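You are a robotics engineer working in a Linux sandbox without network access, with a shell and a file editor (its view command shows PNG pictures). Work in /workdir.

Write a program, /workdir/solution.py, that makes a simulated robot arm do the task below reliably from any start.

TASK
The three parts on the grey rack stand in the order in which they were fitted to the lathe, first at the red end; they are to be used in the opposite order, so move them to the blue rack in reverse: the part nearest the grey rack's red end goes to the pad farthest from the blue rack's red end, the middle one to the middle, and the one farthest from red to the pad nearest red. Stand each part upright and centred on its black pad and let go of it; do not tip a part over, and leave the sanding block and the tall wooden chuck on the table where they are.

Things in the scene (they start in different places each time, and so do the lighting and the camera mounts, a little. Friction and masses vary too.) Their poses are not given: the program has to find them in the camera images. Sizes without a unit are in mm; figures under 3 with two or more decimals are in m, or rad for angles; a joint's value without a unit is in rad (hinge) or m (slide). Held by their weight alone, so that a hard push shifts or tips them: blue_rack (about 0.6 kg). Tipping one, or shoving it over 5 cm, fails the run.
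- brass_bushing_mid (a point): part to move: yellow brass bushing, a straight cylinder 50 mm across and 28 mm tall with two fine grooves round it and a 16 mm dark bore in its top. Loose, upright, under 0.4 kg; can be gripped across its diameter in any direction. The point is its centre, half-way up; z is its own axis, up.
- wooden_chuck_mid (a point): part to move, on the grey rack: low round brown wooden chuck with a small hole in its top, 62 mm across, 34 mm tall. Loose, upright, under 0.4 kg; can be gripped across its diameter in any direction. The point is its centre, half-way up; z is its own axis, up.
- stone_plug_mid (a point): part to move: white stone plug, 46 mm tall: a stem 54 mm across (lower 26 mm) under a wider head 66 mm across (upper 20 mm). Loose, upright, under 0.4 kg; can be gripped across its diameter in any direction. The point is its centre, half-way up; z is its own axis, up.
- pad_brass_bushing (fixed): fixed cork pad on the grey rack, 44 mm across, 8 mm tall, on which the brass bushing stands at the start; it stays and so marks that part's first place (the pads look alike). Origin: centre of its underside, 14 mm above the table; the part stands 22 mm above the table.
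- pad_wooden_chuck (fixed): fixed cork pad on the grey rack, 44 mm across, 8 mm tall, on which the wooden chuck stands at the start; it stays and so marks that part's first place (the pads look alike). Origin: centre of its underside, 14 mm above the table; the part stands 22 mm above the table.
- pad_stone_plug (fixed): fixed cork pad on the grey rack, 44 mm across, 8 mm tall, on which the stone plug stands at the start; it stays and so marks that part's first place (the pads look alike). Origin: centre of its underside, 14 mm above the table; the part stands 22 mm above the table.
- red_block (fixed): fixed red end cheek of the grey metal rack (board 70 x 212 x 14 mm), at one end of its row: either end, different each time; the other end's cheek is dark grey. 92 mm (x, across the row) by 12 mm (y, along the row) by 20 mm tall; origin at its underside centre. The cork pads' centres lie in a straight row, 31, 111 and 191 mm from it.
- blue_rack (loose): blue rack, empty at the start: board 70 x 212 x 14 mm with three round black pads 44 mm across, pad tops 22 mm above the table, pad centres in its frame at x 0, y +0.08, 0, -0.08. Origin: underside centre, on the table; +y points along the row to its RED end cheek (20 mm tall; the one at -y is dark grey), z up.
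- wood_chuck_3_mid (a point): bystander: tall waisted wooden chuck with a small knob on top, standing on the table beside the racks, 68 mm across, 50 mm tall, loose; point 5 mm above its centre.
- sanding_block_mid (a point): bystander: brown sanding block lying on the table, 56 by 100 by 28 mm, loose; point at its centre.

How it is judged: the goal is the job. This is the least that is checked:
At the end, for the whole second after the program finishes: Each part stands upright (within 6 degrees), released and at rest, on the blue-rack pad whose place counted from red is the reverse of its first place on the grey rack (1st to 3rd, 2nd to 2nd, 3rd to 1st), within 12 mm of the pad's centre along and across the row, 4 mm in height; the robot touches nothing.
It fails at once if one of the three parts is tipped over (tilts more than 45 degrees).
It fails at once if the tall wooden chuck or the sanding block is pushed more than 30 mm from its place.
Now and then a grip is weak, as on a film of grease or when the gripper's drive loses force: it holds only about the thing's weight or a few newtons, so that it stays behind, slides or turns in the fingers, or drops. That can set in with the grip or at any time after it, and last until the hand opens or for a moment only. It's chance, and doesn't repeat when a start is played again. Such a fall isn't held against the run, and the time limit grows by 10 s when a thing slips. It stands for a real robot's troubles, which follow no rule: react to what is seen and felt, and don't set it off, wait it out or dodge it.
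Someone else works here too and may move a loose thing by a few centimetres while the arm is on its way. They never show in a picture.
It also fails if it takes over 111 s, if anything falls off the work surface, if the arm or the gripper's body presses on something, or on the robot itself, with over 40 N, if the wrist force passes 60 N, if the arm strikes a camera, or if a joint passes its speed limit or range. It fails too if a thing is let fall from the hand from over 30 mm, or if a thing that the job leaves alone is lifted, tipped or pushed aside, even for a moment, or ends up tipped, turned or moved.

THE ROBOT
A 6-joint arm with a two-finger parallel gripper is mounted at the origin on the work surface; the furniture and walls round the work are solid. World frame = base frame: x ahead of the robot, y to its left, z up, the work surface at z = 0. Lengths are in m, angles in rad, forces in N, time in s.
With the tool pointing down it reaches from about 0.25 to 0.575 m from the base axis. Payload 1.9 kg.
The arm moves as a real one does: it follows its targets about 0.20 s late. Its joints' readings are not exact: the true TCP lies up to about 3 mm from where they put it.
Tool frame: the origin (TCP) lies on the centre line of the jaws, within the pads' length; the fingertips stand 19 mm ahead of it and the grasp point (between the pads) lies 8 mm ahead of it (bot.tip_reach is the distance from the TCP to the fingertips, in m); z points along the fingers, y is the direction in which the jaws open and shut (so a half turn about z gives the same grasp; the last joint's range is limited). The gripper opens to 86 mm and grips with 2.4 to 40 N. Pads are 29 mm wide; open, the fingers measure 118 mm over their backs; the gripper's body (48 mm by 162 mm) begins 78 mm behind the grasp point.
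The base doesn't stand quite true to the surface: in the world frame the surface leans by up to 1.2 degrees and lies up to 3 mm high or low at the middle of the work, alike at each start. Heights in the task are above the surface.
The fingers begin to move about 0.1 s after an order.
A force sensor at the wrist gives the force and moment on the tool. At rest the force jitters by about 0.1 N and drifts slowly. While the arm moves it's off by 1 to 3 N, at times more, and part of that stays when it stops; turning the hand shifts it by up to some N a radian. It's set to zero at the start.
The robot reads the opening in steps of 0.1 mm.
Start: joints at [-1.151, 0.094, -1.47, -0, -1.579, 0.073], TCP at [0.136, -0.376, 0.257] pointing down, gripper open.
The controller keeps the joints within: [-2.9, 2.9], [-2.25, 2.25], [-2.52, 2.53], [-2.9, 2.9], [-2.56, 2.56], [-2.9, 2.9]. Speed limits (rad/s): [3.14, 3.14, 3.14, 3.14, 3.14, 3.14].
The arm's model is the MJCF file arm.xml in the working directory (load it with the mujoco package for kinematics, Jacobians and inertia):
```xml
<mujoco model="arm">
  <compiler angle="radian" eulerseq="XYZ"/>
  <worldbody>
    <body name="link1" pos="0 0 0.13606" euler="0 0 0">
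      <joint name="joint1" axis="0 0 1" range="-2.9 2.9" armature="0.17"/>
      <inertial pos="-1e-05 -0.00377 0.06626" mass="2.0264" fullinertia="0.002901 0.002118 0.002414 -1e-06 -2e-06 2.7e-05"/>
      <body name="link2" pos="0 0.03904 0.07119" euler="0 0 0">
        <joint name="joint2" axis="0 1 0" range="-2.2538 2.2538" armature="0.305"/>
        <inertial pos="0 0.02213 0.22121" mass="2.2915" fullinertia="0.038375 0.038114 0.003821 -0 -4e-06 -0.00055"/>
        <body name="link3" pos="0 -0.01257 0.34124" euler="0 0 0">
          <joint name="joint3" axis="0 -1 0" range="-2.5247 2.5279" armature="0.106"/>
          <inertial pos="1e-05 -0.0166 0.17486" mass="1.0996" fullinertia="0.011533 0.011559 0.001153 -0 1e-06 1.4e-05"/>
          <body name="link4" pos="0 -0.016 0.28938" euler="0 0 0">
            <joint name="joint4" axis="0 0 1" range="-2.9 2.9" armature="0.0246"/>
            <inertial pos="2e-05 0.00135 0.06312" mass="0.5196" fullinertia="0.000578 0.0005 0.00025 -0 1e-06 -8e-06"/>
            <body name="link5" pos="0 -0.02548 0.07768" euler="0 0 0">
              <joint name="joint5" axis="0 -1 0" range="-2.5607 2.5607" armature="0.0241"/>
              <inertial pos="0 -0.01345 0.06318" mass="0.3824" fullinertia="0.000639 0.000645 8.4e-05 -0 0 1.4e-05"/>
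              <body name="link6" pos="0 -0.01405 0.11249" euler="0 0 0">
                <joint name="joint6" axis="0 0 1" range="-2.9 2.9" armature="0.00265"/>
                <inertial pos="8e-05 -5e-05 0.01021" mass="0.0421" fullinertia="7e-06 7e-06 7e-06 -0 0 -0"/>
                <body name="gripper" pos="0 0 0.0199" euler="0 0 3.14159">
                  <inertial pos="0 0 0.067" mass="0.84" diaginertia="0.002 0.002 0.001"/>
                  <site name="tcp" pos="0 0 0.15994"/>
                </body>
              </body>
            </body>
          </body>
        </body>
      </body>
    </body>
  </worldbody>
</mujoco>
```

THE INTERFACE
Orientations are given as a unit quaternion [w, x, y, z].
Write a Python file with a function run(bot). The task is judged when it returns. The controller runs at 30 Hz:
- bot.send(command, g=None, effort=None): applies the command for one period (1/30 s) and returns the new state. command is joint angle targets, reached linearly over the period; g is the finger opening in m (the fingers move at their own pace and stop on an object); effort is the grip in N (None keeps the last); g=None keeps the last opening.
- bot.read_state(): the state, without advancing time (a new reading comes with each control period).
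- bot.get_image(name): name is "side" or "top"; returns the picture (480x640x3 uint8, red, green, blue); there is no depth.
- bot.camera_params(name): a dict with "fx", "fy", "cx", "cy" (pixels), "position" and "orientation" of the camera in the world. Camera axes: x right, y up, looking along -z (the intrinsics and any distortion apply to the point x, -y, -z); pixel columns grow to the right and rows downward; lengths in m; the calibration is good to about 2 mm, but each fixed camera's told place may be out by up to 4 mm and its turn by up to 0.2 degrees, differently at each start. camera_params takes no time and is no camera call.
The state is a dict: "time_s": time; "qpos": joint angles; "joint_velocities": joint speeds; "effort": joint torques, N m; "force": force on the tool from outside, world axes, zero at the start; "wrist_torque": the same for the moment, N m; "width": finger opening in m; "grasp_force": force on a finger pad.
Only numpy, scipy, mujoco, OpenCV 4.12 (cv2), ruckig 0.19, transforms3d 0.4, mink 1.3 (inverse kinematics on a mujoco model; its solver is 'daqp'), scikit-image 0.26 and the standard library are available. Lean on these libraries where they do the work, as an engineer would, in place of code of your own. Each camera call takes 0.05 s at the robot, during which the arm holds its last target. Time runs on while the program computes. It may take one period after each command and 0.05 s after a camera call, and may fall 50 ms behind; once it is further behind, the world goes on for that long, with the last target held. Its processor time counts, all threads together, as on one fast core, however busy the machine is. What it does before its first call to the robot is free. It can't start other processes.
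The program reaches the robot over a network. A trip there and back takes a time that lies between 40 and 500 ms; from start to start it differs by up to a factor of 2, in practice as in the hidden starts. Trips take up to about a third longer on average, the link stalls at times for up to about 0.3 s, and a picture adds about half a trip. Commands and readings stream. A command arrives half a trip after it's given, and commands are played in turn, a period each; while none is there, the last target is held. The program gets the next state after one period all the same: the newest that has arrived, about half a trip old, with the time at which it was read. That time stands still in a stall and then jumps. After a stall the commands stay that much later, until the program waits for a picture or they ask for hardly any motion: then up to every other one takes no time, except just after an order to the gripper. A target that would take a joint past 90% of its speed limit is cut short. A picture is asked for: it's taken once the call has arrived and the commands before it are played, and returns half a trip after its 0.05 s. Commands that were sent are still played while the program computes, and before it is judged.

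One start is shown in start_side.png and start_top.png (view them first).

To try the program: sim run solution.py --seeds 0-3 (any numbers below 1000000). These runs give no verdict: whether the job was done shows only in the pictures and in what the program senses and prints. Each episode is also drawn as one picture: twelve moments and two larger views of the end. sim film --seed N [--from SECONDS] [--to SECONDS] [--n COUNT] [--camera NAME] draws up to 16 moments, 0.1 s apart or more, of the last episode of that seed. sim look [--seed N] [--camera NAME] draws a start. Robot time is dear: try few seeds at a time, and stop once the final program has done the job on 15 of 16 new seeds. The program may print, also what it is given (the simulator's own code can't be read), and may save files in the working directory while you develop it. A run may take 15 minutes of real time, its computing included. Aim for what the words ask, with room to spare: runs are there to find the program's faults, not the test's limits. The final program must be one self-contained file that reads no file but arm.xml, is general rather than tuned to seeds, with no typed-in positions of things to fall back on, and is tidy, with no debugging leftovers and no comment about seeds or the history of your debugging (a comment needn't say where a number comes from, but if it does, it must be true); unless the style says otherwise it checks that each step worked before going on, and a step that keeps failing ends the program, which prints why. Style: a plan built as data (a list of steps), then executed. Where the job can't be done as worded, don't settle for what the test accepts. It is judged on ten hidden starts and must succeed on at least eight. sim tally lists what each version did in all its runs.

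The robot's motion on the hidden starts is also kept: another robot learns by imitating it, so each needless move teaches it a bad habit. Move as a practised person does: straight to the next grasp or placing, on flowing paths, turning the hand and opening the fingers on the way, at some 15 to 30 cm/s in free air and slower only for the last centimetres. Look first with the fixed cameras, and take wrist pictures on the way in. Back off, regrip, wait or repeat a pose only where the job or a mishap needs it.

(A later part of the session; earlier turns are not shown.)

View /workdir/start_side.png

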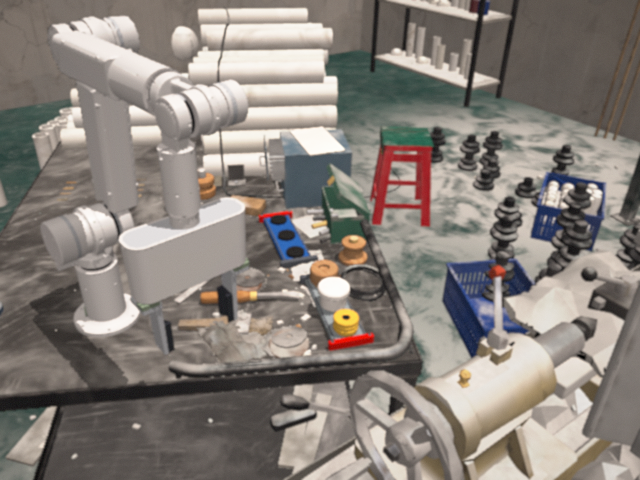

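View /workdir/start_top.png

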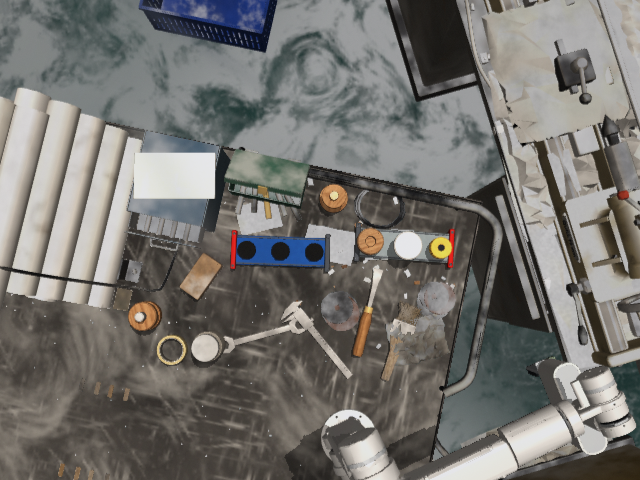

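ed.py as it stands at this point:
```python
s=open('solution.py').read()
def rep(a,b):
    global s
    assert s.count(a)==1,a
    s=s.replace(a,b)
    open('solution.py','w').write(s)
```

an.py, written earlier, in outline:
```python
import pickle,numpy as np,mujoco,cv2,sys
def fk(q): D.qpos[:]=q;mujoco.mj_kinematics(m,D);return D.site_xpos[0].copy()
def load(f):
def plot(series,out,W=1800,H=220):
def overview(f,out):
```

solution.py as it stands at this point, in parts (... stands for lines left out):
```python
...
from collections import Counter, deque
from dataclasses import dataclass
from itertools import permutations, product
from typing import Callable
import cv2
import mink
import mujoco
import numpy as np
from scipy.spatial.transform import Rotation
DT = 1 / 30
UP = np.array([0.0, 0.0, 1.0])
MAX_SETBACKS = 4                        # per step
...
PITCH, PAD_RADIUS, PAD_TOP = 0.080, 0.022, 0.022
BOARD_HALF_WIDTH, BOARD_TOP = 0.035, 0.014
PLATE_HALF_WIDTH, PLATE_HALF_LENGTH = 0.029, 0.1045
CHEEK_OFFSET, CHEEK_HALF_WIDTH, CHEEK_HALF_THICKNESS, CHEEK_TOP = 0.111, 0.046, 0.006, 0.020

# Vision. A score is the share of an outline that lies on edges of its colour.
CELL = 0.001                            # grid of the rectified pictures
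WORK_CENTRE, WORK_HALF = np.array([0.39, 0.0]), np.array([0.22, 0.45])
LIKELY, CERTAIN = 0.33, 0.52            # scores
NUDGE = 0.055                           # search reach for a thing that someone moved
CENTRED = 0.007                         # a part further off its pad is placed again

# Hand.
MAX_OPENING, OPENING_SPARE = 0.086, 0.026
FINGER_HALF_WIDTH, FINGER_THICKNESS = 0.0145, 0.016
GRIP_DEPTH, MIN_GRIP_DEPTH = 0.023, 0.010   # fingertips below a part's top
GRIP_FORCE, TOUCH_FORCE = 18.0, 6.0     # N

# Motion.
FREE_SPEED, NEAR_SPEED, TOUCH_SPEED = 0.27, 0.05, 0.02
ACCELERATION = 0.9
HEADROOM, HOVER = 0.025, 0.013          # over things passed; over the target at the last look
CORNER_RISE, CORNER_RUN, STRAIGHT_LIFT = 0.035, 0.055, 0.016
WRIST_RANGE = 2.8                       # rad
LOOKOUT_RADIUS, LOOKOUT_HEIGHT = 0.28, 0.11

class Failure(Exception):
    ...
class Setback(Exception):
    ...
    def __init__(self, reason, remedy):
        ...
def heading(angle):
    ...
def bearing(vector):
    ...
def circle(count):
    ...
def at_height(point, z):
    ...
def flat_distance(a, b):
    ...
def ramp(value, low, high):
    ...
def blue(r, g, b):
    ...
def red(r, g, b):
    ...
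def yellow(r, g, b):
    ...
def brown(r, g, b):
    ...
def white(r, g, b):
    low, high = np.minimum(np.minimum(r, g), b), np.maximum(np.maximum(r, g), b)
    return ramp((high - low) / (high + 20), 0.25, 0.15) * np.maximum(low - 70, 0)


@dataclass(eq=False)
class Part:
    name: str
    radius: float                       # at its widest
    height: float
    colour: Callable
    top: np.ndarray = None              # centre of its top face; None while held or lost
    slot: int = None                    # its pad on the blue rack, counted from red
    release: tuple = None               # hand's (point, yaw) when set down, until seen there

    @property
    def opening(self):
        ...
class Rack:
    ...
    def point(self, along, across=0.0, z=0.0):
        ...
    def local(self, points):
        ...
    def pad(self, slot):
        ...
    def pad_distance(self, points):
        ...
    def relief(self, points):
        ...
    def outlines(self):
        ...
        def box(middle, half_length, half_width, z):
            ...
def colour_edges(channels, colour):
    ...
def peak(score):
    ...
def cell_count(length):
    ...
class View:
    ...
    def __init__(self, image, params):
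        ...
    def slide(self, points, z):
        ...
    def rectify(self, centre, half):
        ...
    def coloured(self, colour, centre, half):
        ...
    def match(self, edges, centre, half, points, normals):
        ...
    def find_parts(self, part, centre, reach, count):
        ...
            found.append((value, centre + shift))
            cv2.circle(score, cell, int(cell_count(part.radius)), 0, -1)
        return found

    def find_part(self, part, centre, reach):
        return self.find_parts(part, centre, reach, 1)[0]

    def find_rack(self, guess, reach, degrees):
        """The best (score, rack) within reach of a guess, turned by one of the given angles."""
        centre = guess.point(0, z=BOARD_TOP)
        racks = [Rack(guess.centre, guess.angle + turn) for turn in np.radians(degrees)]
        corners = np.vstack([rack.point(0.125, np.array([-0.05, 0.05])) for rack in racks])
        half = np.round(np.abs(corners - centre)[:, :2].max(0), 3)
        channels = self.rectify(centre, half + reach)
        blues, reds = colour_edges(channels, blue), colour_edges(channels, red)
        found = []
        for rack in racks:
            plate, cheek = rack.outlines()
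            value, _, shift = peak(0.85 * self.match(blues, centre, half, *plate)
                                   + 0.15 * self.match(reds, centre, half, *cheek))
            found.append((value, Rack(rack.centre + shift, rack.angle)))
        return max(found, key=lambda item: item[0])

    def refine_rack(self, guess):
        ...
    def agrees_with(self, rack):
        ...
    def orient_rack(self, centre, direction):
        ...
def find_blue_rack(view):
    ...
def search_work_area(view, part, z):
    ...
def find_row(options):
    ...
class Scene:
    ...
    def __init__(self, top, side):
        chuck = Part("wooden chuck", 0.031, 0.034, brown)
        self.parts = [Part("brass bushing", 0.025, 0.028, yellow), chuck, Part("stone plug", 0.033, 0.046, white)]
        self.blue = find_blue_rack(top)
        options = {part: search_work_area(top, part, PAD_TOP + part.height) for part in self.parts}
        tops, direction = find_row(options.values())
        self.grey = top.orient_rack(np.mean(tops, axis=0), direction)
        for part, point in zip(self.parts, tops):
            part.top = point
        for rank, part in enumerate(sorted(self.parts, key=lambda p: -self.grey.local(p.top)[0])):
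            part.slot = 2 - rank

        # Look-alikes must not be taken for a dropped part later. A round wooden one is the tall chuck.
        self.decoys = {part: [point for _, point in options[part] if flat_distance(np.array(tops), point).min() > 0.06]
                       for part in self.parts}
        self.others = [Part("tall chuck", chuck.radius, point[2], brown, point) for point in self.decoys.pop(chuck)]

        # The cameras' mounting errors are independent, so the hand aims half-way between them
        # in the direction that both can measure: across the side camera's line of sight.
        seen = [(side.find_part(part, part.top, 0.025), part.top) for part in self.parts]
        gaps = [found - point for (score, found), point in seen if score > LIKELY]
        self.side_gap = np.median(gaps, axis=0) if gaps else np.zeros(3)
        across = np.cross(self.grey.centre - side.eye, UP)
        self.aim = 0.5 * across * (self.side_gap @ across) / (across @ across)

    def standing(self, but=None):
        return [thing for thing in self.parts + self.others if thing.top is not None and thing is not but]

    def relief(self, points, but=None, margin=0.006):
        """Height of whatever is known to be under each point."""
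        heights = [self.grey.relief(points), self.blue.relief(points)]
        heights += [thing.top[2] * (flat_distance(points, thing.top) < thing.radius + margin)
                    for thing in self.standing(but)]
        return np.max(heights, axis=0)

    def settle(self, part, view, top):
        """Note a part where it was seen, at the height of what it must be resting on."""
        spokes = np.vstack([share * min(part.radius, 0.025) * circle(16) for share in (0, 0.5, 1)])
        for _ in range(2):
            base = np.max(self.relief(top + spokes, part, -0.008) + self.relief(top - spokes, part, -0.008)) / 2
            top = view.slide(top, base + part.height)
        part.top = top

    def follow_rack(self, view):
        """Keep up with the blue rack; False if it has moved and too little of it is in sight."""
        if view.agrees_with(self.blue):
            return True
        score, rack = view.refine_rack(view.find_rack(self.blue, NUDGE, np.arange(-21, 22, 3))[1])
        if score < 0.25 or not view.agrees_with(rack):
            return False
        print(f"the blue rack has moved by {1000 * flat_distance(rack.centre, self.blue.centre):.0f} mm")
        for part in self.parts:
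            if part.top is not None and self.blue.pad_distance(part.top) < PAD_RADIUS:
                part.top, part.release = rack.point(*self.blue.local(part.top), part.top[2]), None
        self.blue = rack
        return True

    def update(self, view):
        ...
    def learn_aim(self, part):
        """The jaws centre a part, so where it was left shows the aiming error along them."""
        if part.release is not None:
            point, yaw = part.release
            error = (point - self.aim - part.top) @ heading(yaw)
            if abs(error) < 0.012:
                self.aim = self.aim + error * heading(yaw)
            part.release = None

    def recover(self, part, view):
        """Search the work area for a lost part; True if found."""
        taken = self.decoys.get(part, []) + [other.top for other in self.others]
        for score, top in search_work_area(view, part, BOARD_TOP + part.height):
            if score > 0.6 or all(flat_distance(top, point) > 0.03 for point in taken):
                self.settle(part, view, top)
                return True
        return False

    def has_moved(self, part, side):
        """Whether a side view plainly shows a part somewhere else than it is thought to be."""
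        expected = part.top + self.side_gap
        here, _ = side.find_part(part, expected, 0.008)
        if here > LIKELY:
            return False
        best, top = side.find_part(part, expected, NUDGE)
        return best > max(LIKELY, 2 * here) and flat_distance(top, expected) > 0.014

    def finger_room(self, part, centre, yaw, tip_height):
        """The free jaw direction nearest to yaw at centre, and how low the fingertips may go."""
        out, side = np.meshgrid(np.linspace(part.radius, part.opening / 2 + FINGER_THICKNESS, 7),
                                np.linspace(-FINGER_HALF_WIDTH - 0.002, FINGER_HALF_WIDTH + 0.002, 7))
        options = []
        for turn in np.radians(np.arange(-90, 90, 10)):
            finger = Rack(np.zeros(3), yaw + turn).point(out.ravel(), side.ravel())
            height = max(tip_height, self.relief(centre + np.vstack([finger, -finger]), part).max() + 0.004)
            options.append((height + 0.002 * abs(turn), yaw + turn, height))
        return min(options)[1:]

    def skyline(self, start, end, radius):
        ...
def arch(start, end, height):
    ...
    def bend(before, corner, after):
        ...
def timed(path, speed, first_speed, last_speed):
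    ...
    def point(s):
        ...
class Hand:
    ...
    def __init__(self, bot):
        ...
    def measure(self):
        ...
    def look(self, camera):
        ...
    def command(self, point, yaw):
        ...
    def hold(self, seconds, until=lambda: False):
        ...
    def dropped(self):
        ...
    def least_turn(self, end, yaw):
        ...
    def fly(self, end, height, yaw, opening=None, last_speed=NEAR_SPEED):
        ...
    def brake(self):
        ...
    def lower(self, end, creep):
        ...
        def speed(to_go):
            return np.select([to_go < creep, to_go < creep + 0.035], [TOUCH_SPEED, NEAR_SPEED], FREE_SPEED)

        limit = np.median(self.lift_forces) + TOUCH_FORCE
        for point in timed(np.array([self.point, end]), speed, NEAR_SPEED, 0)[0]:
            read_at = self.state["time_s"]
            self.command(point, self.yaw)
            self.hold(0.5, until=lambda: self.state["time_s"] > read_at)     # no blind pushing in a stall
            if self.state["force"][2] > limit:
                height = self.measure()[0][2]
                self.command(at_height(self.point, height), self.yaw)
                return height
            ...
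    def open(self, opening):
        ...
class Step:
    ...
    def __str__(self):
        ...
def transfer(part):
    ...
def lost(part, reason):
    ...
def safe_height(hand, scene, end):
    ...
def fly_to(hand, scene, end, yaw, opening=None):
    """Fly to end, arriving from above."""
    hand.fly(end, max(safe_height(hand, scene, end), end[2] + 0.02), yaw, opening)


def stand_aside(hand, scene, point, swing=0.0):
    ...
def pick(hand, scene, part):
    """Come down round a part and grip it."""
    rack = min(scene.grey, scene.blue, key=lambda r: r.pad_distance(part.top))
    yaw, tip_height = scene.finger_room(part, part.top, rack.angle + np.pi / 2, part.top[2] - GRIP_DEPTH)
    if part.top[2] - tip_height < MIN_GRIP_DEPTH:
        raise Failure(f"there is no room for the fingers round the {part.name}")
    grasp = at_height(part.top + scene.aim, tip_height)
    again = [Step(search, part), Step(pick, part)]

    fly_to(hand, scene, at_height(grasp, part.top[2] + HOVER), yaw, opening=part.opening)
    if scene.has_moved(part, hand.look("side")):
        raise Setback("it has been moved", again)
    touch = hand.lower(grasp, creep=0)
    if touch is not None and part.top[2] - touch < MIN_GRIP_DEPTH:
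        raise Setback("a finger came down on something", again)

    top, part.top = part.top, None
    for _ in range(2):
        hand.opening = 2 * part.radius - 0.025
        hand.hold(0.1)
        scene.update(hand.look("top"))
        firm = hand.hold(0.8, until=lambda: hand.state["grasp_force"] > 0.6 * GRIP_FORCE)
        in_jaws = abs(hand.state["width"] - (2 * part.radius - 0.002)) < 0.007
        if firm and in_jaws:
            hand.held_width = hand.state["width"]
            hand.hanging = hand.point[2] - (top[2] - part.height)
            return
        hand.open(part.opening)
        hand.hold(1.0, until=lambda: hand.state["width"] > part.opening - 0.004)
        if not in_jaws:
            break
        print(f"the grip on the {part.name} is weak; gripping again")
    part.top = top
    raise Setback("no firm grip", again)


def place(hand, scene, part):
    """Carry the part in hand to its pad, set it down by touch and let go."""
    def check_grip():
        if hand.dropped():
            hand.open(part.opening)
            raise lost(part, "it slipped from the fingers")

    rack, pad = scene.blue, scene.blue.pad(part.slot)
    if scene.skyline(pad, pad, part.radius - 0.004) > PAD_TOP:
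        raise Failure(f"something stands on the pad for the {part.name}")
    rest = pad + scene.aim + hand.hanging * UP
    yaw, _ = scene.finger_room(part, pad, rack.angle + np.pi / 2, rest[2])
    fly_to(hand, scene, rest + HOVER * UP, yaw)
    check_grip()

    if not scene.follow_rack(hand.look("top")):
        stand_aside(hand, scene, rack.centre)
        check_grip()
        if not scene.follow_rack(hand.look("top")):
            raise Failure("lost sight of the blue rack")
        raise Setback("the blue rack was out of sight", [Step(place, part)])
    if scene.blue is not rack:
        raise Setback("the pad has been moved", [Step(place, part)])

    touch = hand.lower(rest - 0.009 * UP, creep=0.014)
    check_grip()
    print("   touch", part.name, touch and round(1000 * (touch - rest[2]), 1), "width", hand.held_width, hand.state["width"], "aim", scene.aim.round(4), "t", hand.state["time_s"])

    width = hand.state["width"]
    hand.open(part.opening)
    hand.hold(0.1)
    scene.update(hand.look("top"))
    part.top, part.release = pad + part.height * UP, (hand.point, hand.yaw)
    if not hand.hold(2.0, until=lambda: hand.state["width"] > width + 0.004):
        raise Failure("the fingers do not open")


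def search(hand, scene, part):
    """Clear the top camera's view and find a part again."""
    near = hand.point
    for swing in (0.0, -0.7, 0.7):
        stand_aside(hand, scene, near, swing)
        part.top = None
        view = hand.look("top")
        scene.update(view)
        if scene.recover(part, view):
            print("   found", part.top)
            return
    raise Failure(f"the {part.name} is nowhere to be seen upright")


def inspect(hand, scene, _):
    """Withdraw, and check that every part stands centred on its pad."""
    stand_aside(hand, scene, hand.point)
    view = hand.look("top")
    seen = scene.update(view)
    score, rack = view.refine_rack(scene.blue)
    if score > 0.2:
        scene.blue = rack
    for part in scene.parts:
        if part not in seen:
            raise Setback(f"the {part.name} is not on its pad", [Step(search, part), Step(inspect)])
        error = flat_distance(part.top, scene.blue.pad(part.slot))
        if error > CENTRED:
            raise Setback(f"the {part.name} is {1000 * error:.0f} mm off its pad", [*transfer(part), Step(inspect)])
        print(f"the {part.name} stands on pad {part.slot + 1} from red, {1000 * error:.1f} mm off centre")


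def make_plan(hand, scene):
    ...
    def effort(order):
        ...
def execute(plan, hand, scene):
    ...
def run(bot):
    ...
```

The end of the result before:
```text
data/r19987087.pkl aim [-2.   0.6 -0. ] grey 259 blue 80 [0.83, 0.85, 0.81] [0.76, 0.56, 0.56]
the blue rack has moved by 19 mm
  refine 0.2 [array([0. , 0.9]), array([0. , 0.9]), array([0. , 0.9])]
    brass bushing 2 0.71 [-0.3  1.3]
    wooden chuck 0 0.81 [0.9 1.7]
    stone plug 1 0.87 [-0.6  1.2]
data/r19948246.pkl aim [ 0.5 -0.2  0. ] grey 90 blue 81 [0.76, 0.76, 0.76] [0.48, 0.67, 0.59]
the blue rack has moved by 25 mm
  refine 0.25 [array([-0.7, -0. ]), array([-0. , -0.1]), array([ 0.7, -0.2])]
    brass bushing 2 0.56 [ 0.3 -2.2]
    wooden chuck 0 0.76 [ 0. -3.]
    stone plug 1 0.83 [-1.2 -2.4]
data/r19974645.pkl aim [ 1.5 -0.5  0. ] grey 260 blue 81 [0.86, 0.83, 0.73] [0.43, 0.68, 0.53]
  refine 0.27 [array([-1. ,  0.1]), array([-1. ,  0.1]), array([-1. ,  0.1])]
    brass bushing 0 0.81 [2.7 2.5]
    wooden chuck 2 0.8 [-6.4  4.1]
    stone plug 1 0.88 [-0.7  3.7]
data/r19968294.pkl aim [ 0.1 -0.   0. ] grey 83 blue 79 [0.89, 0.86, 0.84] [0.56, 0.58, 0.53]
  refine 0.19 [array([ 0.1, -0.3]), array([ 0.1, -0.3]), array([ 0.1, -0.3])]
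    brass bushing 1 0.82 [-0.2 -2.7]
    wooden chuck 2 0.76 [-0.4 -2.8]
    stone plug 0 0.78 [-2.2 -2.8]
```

```bash
cd /workdir; python - <<'E'
from ed import *
rep("0.27, 0.05, 0.02","0.27, 0.05, 0.016")
rep("CENTRED = 0.007                         # a part further off its pad is placed again","CENTRED = 0.008                         # a part further off, along or across the row, is placed again")
rep('''                self.command(at_height(self.point, height), self.yaw)
''','''                self.point = at_height(self.point, height)                  # take the pressure off
                self.hold(0.1)
''')
rep('''    def has_moved(''','''    def offset(self, part):
        """How far a part stands from the centre of its pad, along and across the row."""
        return np.subtract(self.blue.local(part.top), self.blue.local(self.blue.pad(part.slot)))

    def is_placed(self, part):
        return part.top is not None and np.abs(self.offset(part)).max() < CENTRED

    def has_moved(''')
rep('''    rack = min(scene.grey''','''    if scene.is_placed(part):
        return
    rack = min(scene.grey''')
rep('''    rack, pad = scene.blue, scene''','''    if scene.is_placed(part):
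        return
    rack, pad = scene.blue, scene''')
rep("    if score > 0.2:\n        scene.blue","    if score > GLIMPSED:\n        scene.blue")
rep("if score < 0.25 or not","if score < PARTLY_SEEN or not")
rep("score > 0.6 or all(","score > UNMISTAKABLE or all(")
rep("LIKELY, CERTAIN = 0.33, 0.52            # scores","GLIMPSED, PARTLY_SEEN, LIKELY, CERTAIN, UNMISTAKABLE = 0.15, 0.25, 0.33, 0.52, 0.6")
rep('''        error = flat_distance(part.top, scene.blue.pad(part.slot))
        if error > CENTRED:
            raise Setback(f"the {part.name} is {1000 * error:.0f} mm off its pad", [*transfer(part), Step(inspect)])
        print(f"the {part.name} stands on pad {part.slot + 1} from red, {1000 * error:.1f} mm off centre")
''','''        if not scene.is_placed(part):
            raise Setback(f"the {part.name} is not centred on its pad", [*transfer(part), Step(inspect)])
    for part in scene.parts:
        along, across = 1000 * scene.offset(part)
        print(f"{part.name}: pad {part.slot + 1} from red, off centre by {along:.1f} mm along, {across:.1f} mm across")
''')
rep("end[2] + 0.02), yaw, opening)","end[2] + arc), yaw, opening)")
rep('''    """Fly to end, arriving from above."""
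''','''    """Fly to end, arriving from above."""
    arc = min(0.02, flat_distance(hand.point, end) / 3)
''')
rep("rest - 0.009 * UP, creep=0.014","rest - 0.009 * UP, creep=0.013")
E
cat > inj.py <<'E'

_send0=_Log.send
def _send(s,c,g=None,effort=None):
    d=s.__dict__.setdefault('inj',dict(n=0,k=0,on=False,rng=np.random.default_rng(),at={}))
    closed=g is not None and g<0.045
    if closed and not d['on']:
        d['n']+=1; d['k']=0
        d['t']=int(d['rng'].integers(24,48)) if d['n'] in (1,3,5) else 10**6
    d['on']=closed; d['k']+=1
    if closed and d['t']<=d['k']<d['t']+5:
        if d['k']==d['t']: print('INJECT',d['n'],d['t'],s.L[-1][3]['time_s'])
        g=0.072
    return _send0(s,c,g,effort)
_Log.send=_send
E
cat solution.py logw.py inj.py > test.py; sim run test.py --seeds 6-8
```

```text
seed 6: ran (33.05 s, 0.55 s of it while the program computed)
  peaks (forces smoothed over 0.04 s; joint_speed as a share of its limit): {'wrist_N': 12.67, 'joint_speed': 0.36}
  printed:
    INJECT 1 38 5.2083
    5.9 s, place wooden chuck: it slipped from the fingers
       found [ 0.41472293 -0.09142617  0.041     ]
       touch wooden chuck 7.8 width 0.065148 0.065026 aim [ 0.0011 -0.0004  0.    ] t 11.3833
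    INJECT 3 31 15.5833
    16.3 s, place stone plug: it slipped from the fingers
       found [0.53083271 0.01024426 0.074     ]
    19.4 s, pick stone plug: it has been moved
       found [0.53083137 0.01024459 0.074     ]
    22.6 s, pick stone plug: it has been moved
       found [0.53082491 0.01024602 0.074     ]
    25.6 s, pick stone plug: it has been moved
       found [0.5308273  0.01024536 0.074     ]
    28.6 s, pick stone plug: it has been moved
       found [0.53082847 0.01024797 0.074     ]
    stopped: 'pick stone plug' keeps failing: it has been moved
    log data/r21354926.pkl
seed 7: ran (26.89 s, 0.37 s of it while the program computed)
  peaks (forces smoothed over 0.04 s; joint_speed as a share of its limit): {'wrist_N': 18.39, 'joint_speed': 0.36}
  printed:
    INJECT 1 34 4.7083
    5.5 s, place wooden chuck: it slipped from the fingers
       found [0.34044013 0.01075535 0.034     ]
       touch wooden chuck 0.4 width 0.059902 0.059902 aim [-0.0019  0.0008 -0.    ] t 11.7417
    INJECT 3 40 16.6417
       touch stone plug 2.1 width 0.06283 0.062464 aim [-0.0016  0.0009 -0.    ] t 17.3
       touch brass bushing -0.5 width 0.049654 0.049654 aim [-0.0015  0.0009 -0.    ] t 23.4667
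    brass bushing: pad 2 from red, off centre by -1.9 mm along, 1.2 mm across
    wooden chuck: pad 1 from red, off centre by -1.5 mm along, 0.3 mm across
    stone plug: pad 3 from red, off centre by 0.3 mm along, 1.2 mm across
    done
    log data/r21298252.pkl
seed 8: ran (28.32 s, 0.56 s of it while the program computed)
  peaks (forces smoothed over 0.04 s; joint_speed as a share of its limit): {'wrist_N': 16.31, 'joint_speed': 0.35}
  printed:
    INJECT 1 34 5.625
    6.4 s, place brass bushing: it slipped from the fingers
    the blue rack has moved by 14 mm
       found [0.45246985 0.01152871 0.028     ]
       touch brass bushing 1.2 width 0.049654 0.049654 aim [ 0.0016 -0.0005  0.    ] t 12.8917
    INJECT 3 40 17.3
       touch stone plug 6.7 width 0.063318 0.063074 aim [ 0.003  -0.0006  0.    ] t 17.8667
       touch wooden chuck 2.4 width 0.061121999999999996 0.061121999999999996 aim [ 0.0017 -0.0005  0.    ] t 24.7833
    brass bushing: pad 2 from red, off centre by 0.4 mm along, 1.3 mm across
    wooden chuck: pad 3 from red, off centre by 2.4 mm along, 2.0 mm across
    stone plug: pad 1 from red, off centre by -2.6 mm along, -1.3 mm across
    done
    log data/r21390896.pkl
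seed 6 drawn, picture: /workdir/pics/film_18_6.png
seed 7 drawn, picture: /workdir/pics/film_18_7.png
seed 8 drawn, picture: /workdir/pics/film_18_8.png
3 run
```

```bash
cd /workdir; python - <<'E'
from an import *
sheet('data/r21354926.pkl','s.png');overview('data/r21354926.pkl','o.png')
ims=[]
for f,ids in (('data/r21354926.pkl',(4,11)),('data/r21298252.pkl',(4,)),('data/r21390896.pkl',(4,))):
    L,I=pickle.load(open(f,'rb'))
    for i in ids: ims.append(cv2.resize(I[i][2][160:340,200:480,::-1],None,fx=3,fy=3,interpolation=cv2.INTER_CUBIC))
cv2.imwrite('m.png',np.vstack([np.hstack(ims[:2]),np.hstack(ims[2:])]))
E
```

View /workdir/s.png

View /workdir/m.png

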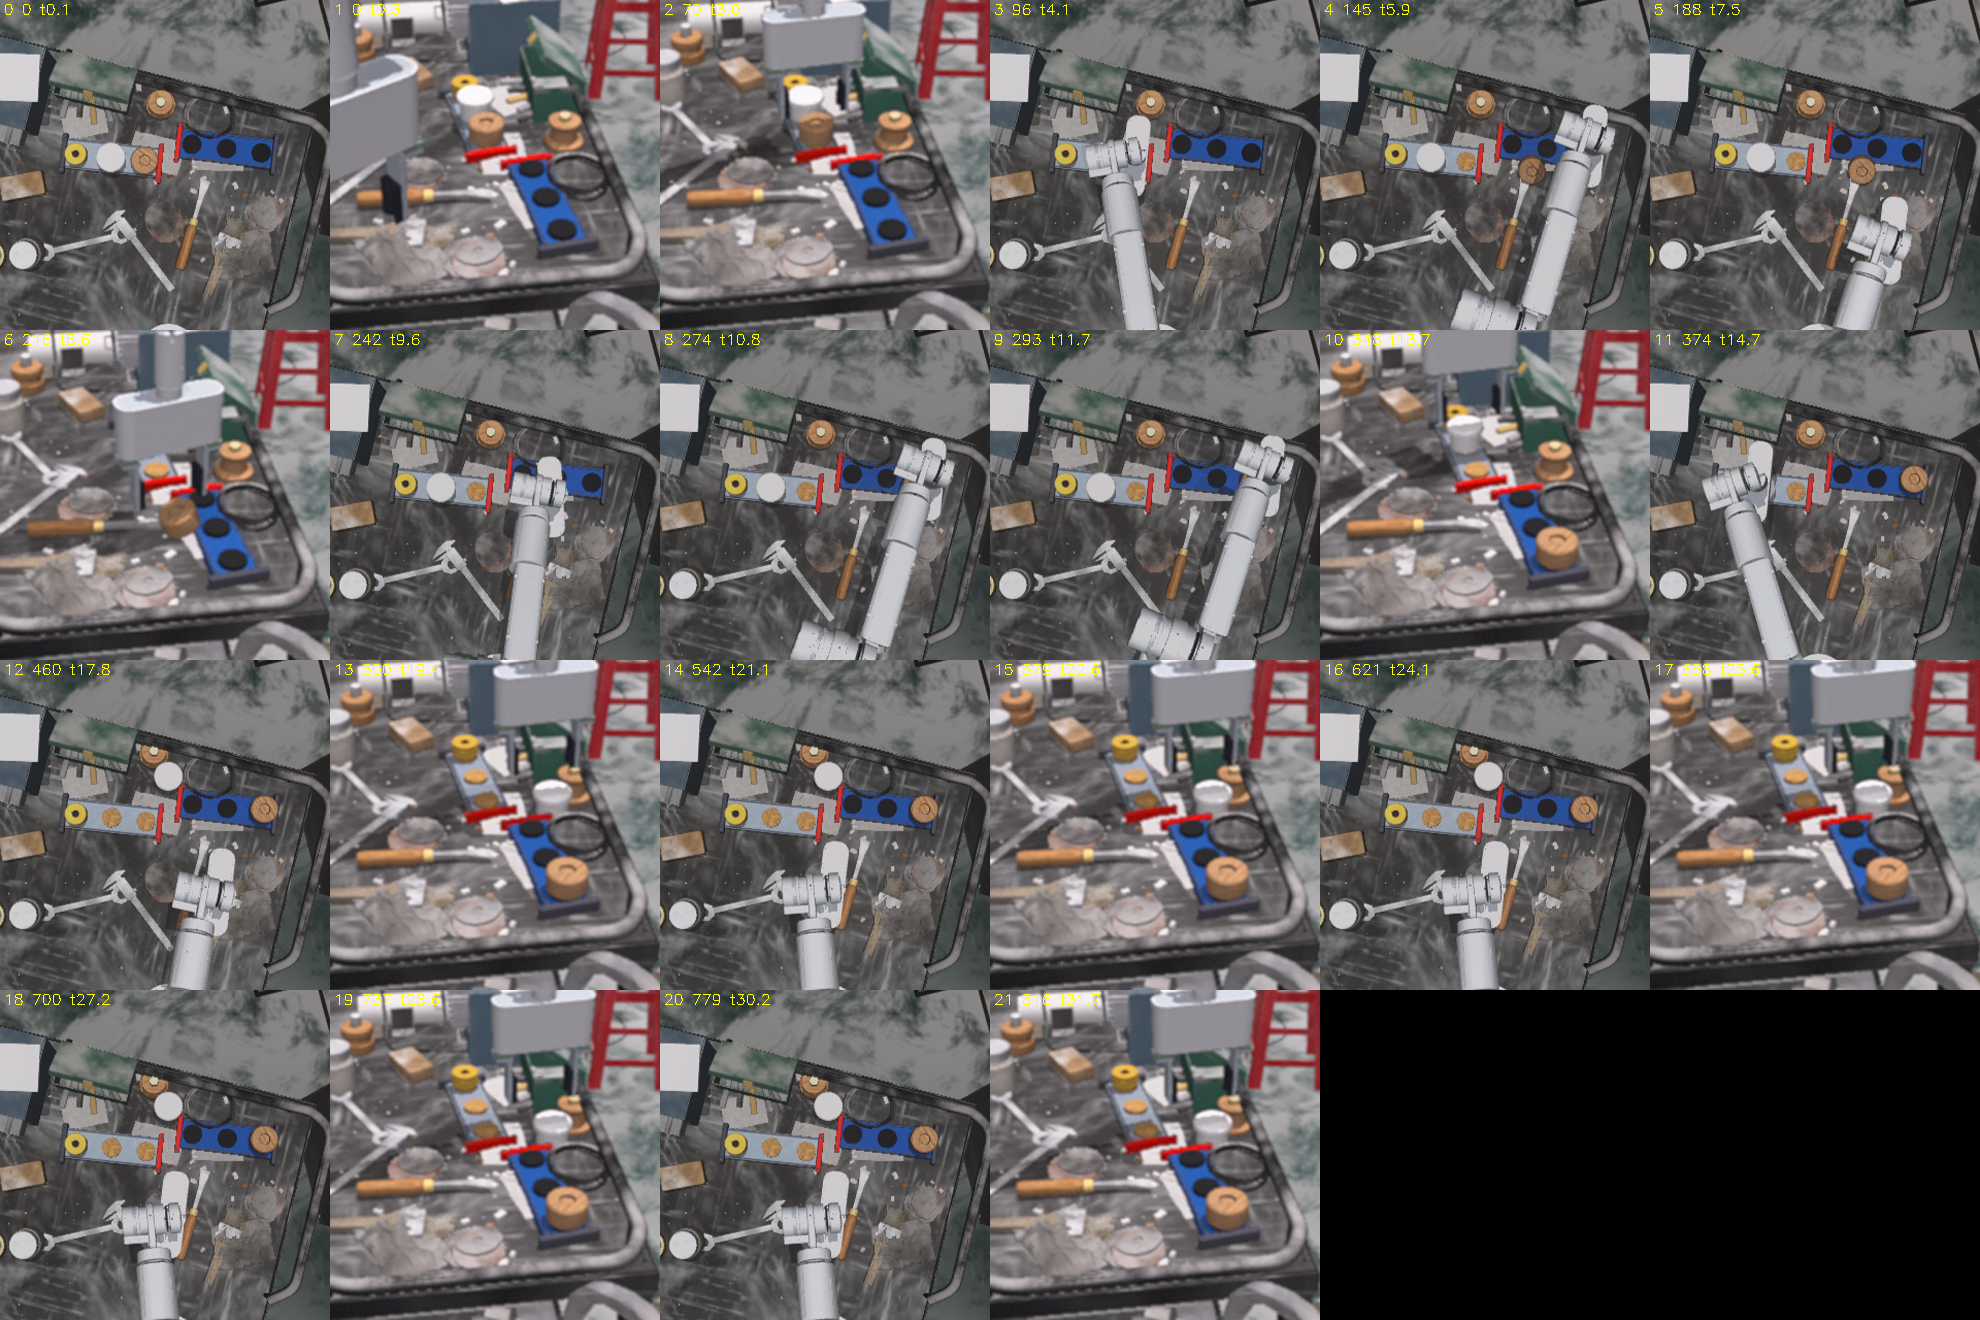

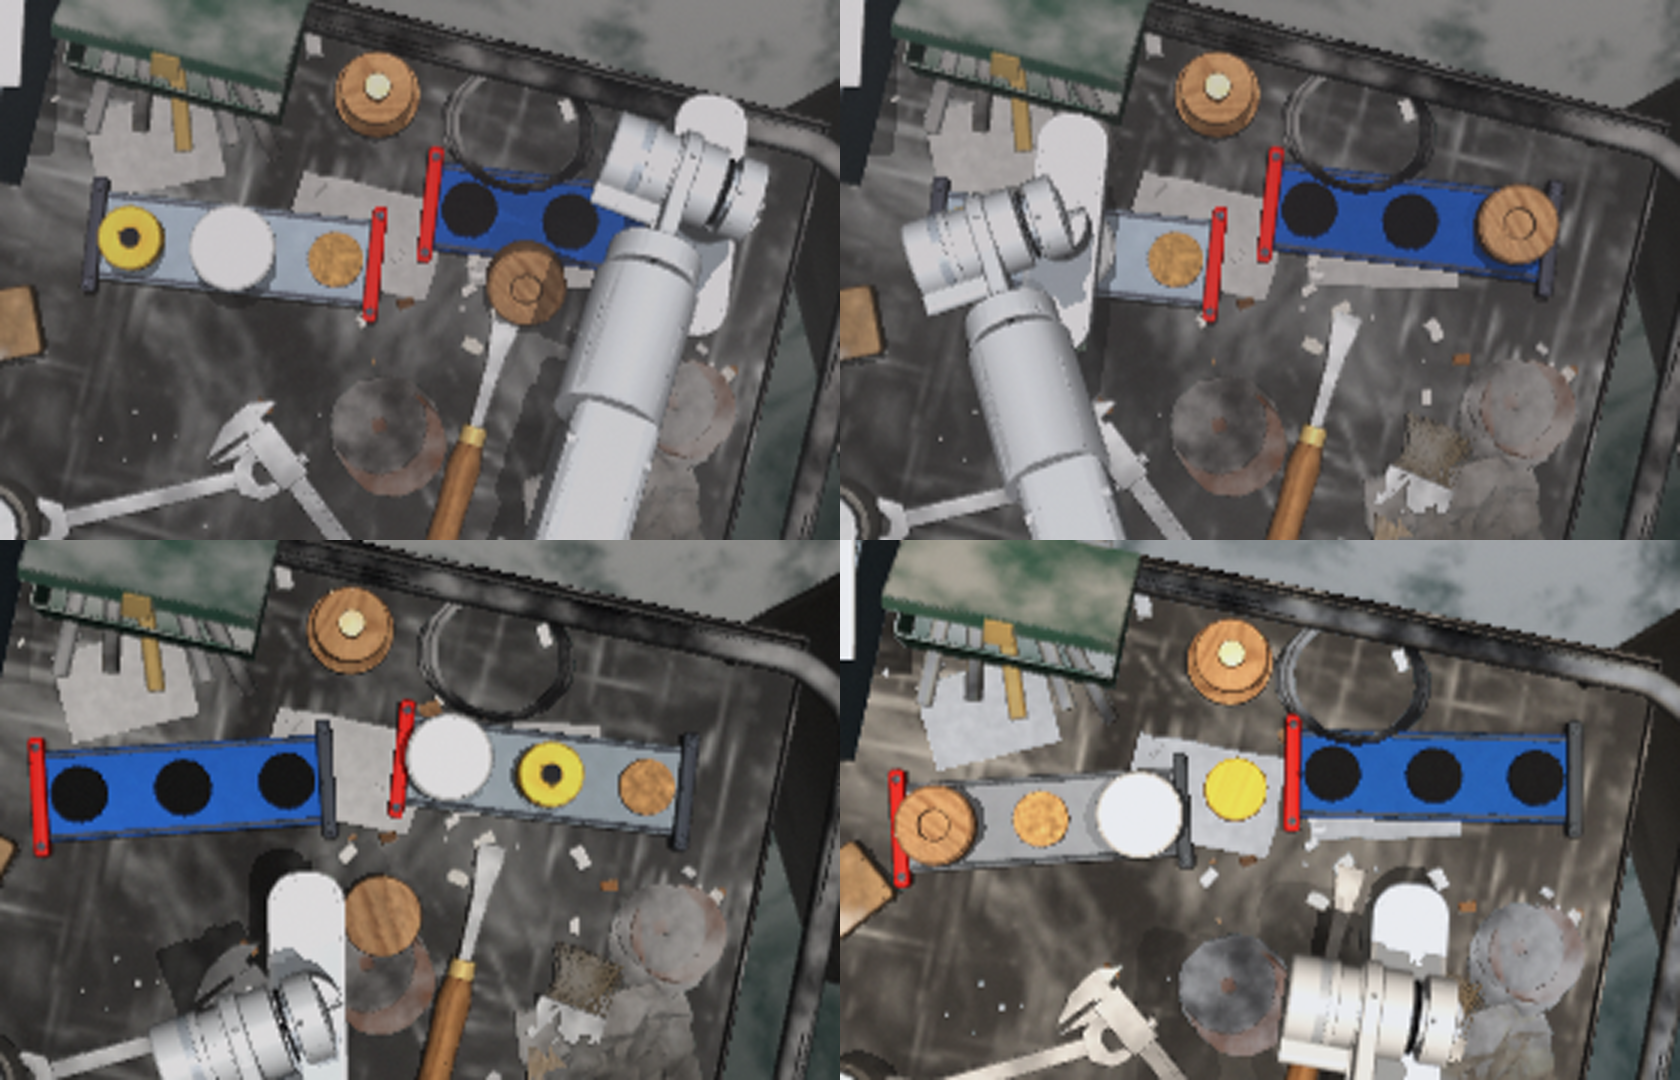

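```bash
cd /workdir; cat > t6.py <<'E'
from solution import *
from an import load,fk
import sys,glob
np.set_printoptions(precision=2,suppress=True,linewidth=200)
for f in sorted(glob.glob('data/r*.pkl')):
    L,I,C,P=load(f);V=[View(i[2],i[3]) for i in I]
    if len(I)<15: continue
    S=Scene(V[0],V[1]);tops=[v for v,i in zip(V,I) if i[0]=='top'];out=[]
    for p in S.parts:
        taken=S.decoys.get(p,[])+[o.top for o in S.others]
        sc=[(round(s,2),tuple((t[:2]*1e3).astype(int).tolist())) for v in tops for s,t in search_work_area(v,p,.022+p.height) if s<.6 and all(flat_distance(t,q)>.03 for q in taken) and not(.4<t[0]<.48)]
        out.append(sorted(sc)[-2:])
    print(f,out,len(S.others),len(S.decoys[S.parts[2]]))
    for p in S.parts[:2]:
        r=[]
        for v in (tops[0],tops[-1]):
            s,t=search_work_area(v,p,.022+p.height)[0]
            g=v.rectify(t,(.025,.025))[0];pol=cv2.warpPolar(g,(25,60),(25,25),25,cv2.INTER_LINEAR)
            r.append(np.median(pol[:,4:16].min(1)/np.median(pol[:,16:21],axis=1)))
        print('    ',p.name,np.array(r))
E
python t6.py
```

```text
data/r14828397.pkl [[], [], [(0.43, (528, 219)), (0.46, (536, 221))]] 1 2
     brass bushing [0.17 0.15]
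     wooden chuck [0.76 0.8 ]
data/r14908380.pkl [[], [(0.34, (388, 326))], [(0.38, (326, 204)), (0.43, (349, -16))]] 1 1
     brass bushing [0.15 0.13]
     wooden chuck [0.78 0.72]
data/r19948246.pkl [[], [], [(0.36, (389, 238)), (0.41, (330, 97))]] 1 2
     brass bushing [0.32 0.32]
     wooden chuck [0.8  0.74]
data/r19968294.pkl [[], [], [(0.39, (365, 267)), (0.4, (329, -33))]] 1 1
     brass bushing [0.28 0.26]
     wooden chuck [0.73 0.75]
data/r19974645.pkl [[], [], [(0.38, (534, -54)), (0.39, (391, -23))]] 1 1
     brass bushing [0.19 0.18]
     wooden chuck [0.72 0.74]
data/r19987087.pkl [[], [], [(0.39, (362, 262)), (0.4, (347, 181))]] 1 2
     brass bushing [0.16 0.13]
     wooden chuck [0.72 0.73]
data/r21298252.pkl [[], [], [(0.4, (343, 67)), (0.41, (330, 112))]] 1 1
     brass bushing [0.21 0.22]
     wooden chuck [0.71 0.9 ]
data/r21354926.pkl [[], [], [(0.38, (356, -9)), (0.43, (325, -163))]] 1 1
     brass bushing [0.25 0.25]
     wooden chuck [0.75 0.76]
data/r21390896.pkl [[], [], [(0.38, (354, -116)), (0.47, (342, -114))]] 1 1
     brass bushing [0.28 1.  ]
     wooden chuck [0.78 0.76]
```

```bash
cd /workdir; python - <<'E'
from ed import *
rep('''    colour: Callable
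''','''    colour: Callable
    bored: bool = False                 # its top face, unlike its underside, has a hole
''')
rep('''until seen there

''','''until seen there
    strayed: bool = False               # has had to be searched for

''')
rep('0.031, 0.034, brown)','0.031, 0.034, brown, bored=True)')
rep('''        self.parts = [Part("brass bushing", 0.025, 0.028, yellow), chuck, Part("stone plug", 0.033, 0.046, white)]
''','''        self.parts = [Part("brass bushing", 0.025, 0.028, yellow, bored=True), chuck,
                      Part("stone plug", 0.033, 0.046, white)]
''')
rep('''Part("tall chuck", chuck.radius, point[2], brown, point) for point in self.decoys.pop(chuck)]''','''Part("tall chuck", chuck.radius, point[2], brown, top=point)
                       for point in self.decoys.pop(chuck)]''')
rep('''    def find_rack(self''','''    def shows_hole(self, top):
        """Whether the face centred on top has a dark hole, or a hole's dark rim, round its middle."""
        brightness = self.rectify(top, (25 * CELL, 25 * CELL))[0]
        spokes = cv2.warpPolar(brightness, (25, 60), (25, 25), 25, cv2.INTER_LINEAR)
        return np.median(spokes[:, 4:16].min(axis=1) / np.median(spokes[:, 16:21], axis=1)) < 0.85

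    def find_rack(self''')
rep('''    def relief(self, points, but=None, margin=0.006):
        """Height of whatever is known to be under each point."""
        heights = [self.grey.relief(points), self.blue.relief(points)]
        heights += [thing.top[2] * (flat_distance(points, thing.top) < thing.radius + margin)
                    for thing in self.standing(but)]
''','''    def relief(self, points, things=()):
        """Height of the racks, and of the given things with a margin, under each point."""
        heights = [self.grey.relief(points), self.blue.relief(points)]
        heights += [thing.top[2] * (flat_distance(points, thing.top) < thing.radius + 0.006) for thing in things]
''')
rep('''            base = np.max(self.relief(top + spokes, part, -0.008) + self.relief(top - spokes, part, -0.008)) / 2
            top = view.slide(top, base + part.height)
''','''            leaning = np.max(self.relief(top + spokes) + self.relief(top - spokes)) / 2
            stacked = [other.top[2] for other in self.standing(part) if flat_distance(top, other.top) < 0.022]
            top = view.slide(top, max([leaning, *stacked]) + part.height)
''')
rep('''            height = max(tip_height, self.relief(centre + np.vstack([finger, -finger]), part).max() + 0.004)
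''','''            under = self.relief(centre + np.vstack([finger, -finger]), self.standing(part))
            height = max(tip_height, under.max() + 0.004)
''')
rep('''            if abs(error) < 0.012:
                self.aim = self.aim + error * heading(yaw)
''','''            if abs(error) < 0.012:
                self.aim = self.aim + np.clip(error, -0.007, 0.007) * heading(yaw)
''')
rep('''    def recover(self, part, view):
        """Search the work area for a lost part; True if found."""''','''    def sighting(self, part, view):
        """The best (score, top centre) match of a lost part in the work area, if there is any."""''')
rep('''                self.settle(part, view, top)
                return True
        return False
''','''                return score, top
        return 0.0, None
''')
rep('''    near = hand.point
    for swing in (0.0, -0.7, 0.7):
        stand_aside(hand, scene, near, swing)
        part.top = None
        view = hand.look("top")
        scene.update(view)
        if scene.recover(part, view):
            print("   found", part.top)
            return
    raise Failure(f"the {part.name} is nowhere to be seen upright")
''','''    near, before = hand.point, None
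    for swing in (None, None, 0.0, None, -0.7, None, 0.7, None):       # None: look from where it is
        if swing is not None:
            stand_aside(hand, scene, near, swing)
        view = hand.look("top")
        score, top = scene.sighting(part, view)
        # Seen twice in one place, it is at rest. A faint match may be a piece of the arm, unless that moved.
        still = top is not None and before is not None and flat_distance(top, before) < 0.002
        if still and (score > CERTAIN or swing is not None):
            part.top, part.strayed = None, True
            scene.update(view)
            scene.settle(part, view, top)
            print("   found", part.top, score)
            return
        before = top
    raise Failure(f"the {part.name} is nowhere to be seen upright")
''')
rep('"""Clear the top camera\'s view and find a part again."""','"""Find a part again, clearing the top camera\'s view if need be."""')
rep("    if scene.has_moved(part","    if not part.strayed and scene.has_moved(part")
rep('''in_jaws = abs(hand.state["width"] - (2 * part.radius - 0.002)) < 0.007''','''in_jaws = abs(hand.state["width"] - 2 * part.radius) < 0.009''')
rep('''    part.top, part.release = pad + part.height * UP, (hand.point, hand.yaw)
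''','''    part.top = pad + part.height * UP
    sat_true = touch is not None and abs(touch - rest[2]) < 0.004
    part.release = (hand.point, hand.yaw) if sat_true else None
''')
rep('''        if not scene.is_placed(part):
            raise Setback(f"the {part.name} is not centred''','''        if part.strayed and part.bored and not view.shows_hole(part.top):
            raise Failure(f"the {part.name} has turned upside down in a fall")
        if not scene.is_placed(part):
            raise Setback(f"the {part.name} is not centred''')
rep("arc = min(0.02,","arc = min(0.016,")
E
sed -i 's/g=0.072/g=s.L[-1-d["k"]+d["t"]][3]["width"]+0.006/; s/<d\[.t.\]+5/<d["t"]+7/; s/integers(24,48)/integers(16,42)/' inj.py
cat solution.py logw.py inj.py > test.py; sim run test.py --seeds 9-12
```

```text
seed 9: ran (37.16 s, 0.78 s of it while the program computed)
  peaks (forces smoothed over 0.04 s; joint_speed as a share of its limit): {'wrist_N': 17.02, 'joint_speed': 0.31}; upsets: ['blue_rack was moved 22 mm at 2.8 s']
  printed:
    the blue rack has moved by 22 mm
    INJECT 1 30 4.9833
    5.7 s, place wooden chuck: it slipped from the fingers
       found [0.44151814 0.09627192 0.052     ] 0.7797753810882568
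       touch wooden chuck -3.6 width 0.060268 0.060268 aim [-0.0038  0.0016 -0.    ] t 10.45
    INJECT 3 20 14.1917
    15.0 s, place brass bushing: it slipped from the fingers
       found [ 0.45260083 -0.07560564  0.05      ] 0.8158282041549683
       touch brass bushing 7.1 width 0.049654 0.049654 aim [-0.0048  0.0016  0.    ] t 19.5667
    INJECT 5 22 23.4417
    24.2 s, place stone plug: it slipped from the fingers
       found [ 0.44855332 -0.15403731  0.068     ] 0.8018870949745178
       touch stone plug 6.0 width 0.059414 0.059292 aim [-0.0048  0.0016  0.    ] t 28.8583
    30.5 s, inspect: the stone plug is not centred on its pad
       touch stone plug 0.7 width 0.059536 0.059536 aim [-0.0048  0.0016  0.    ] t 34.1333
    brass bushing: pad 2 from red, off centre by -5.8 mm along, -0.1 mm across
    wooden chuck: pad 1 from red, off centre by -0.8 mm along, -1.3 mm across
    stone plug: pad 3 from red, off centre by -1.0 mm along, 1.0 mm across
    done
    log data/r23295197.pkl
seed 10: ran (12.33 s, 0.28 s of it while the program computed)
  peaks (forces smoothed over 0.04 s; joint_speed as a share of its limit): {'wrist_N': 4.02, 'joint_speed': 0.39}
  printed:
    INJECT 1 21 4.7583
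    5.5 s, place stone plug: it slipped from the fingers
    stopped: the stone plug is nowhere to be seen upright
    log data/r22659807.pkl
seed 11: ran (12.64 s, 0.26 s of it while the program computed)
  peaks (forces smoothed over 0.04 s; joint_speed as a share of its limit): {'wrist_N': 3.77, 'joint_speed': 0.39}
  printed:
    INJECT 1 26 4.8833
    5.7 s, place brass bushing: it slipped from the fingers
    stopped: the brass bushing is nowhere to be seen upright
    log data/r22697282.pkl
seed 12: ran (35.24 s, 0.47 s of it while the program computed)
  peaks (forces smoothed over 0.04 s; joint_speed as a share of its limit): {'wrist_N': 18.91, 'joint_speed': 0.62}
  printed:
    INJECT 1 20 4.2167
    5.0 s, place wooden chuck: it slipped from the fingers
       found [ 0.36680341 -0.19141896  0.034     ] 0.7676573395729065
       touch wooden chuck -0.4 width 0.05978 0.059657999999999996 aim [-0.0007  0.0003 -0.    ] t 12.275
    INJECT 3 19 16.2667
    17.1 s, place brass bushing: it slipped from the fingers
       found [ 0.4441485  -0.02318059  0.049     ] 0.8300758600234985
       touch brass bushing 1.5 width 0.049654 0.049654 aim [ 0.0005  0.0001 -0.    ] t 21.775
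    INJECT 5 16 25.3
    26.1 s, place stone plug: it slipped from the fingers
       found [ 0.43816426 -0.11921411  0.068     ] 0.7133752703666687
       touch stone plug -0.2 width 0.061732 0.06161 aim [0.0001 0.0001 0.    ] t 31.7917
    brass bushing: pad 3 from red, off centre by -3.8 mm along, 0.6 mm across
    wooden chuck: pad 1 from red, off centre by -3.8 mm along, 0.9 mm across
    stone plug: pad 2 from red, off centre by -2.9 mm along, -0.1 mm across
    done
    log data/r22971058.pkl
seed 9 drawn, picture: /workdir/pics/film_22_9.png
seed 10 drawn, picture: /workdir/pics/film_22_10.png
seed 11 drawn, picture: /workdir/pics/film_22_11.png
seed 12 drawn, picture: /workdir/pics/film_22_12.png
4 run
```

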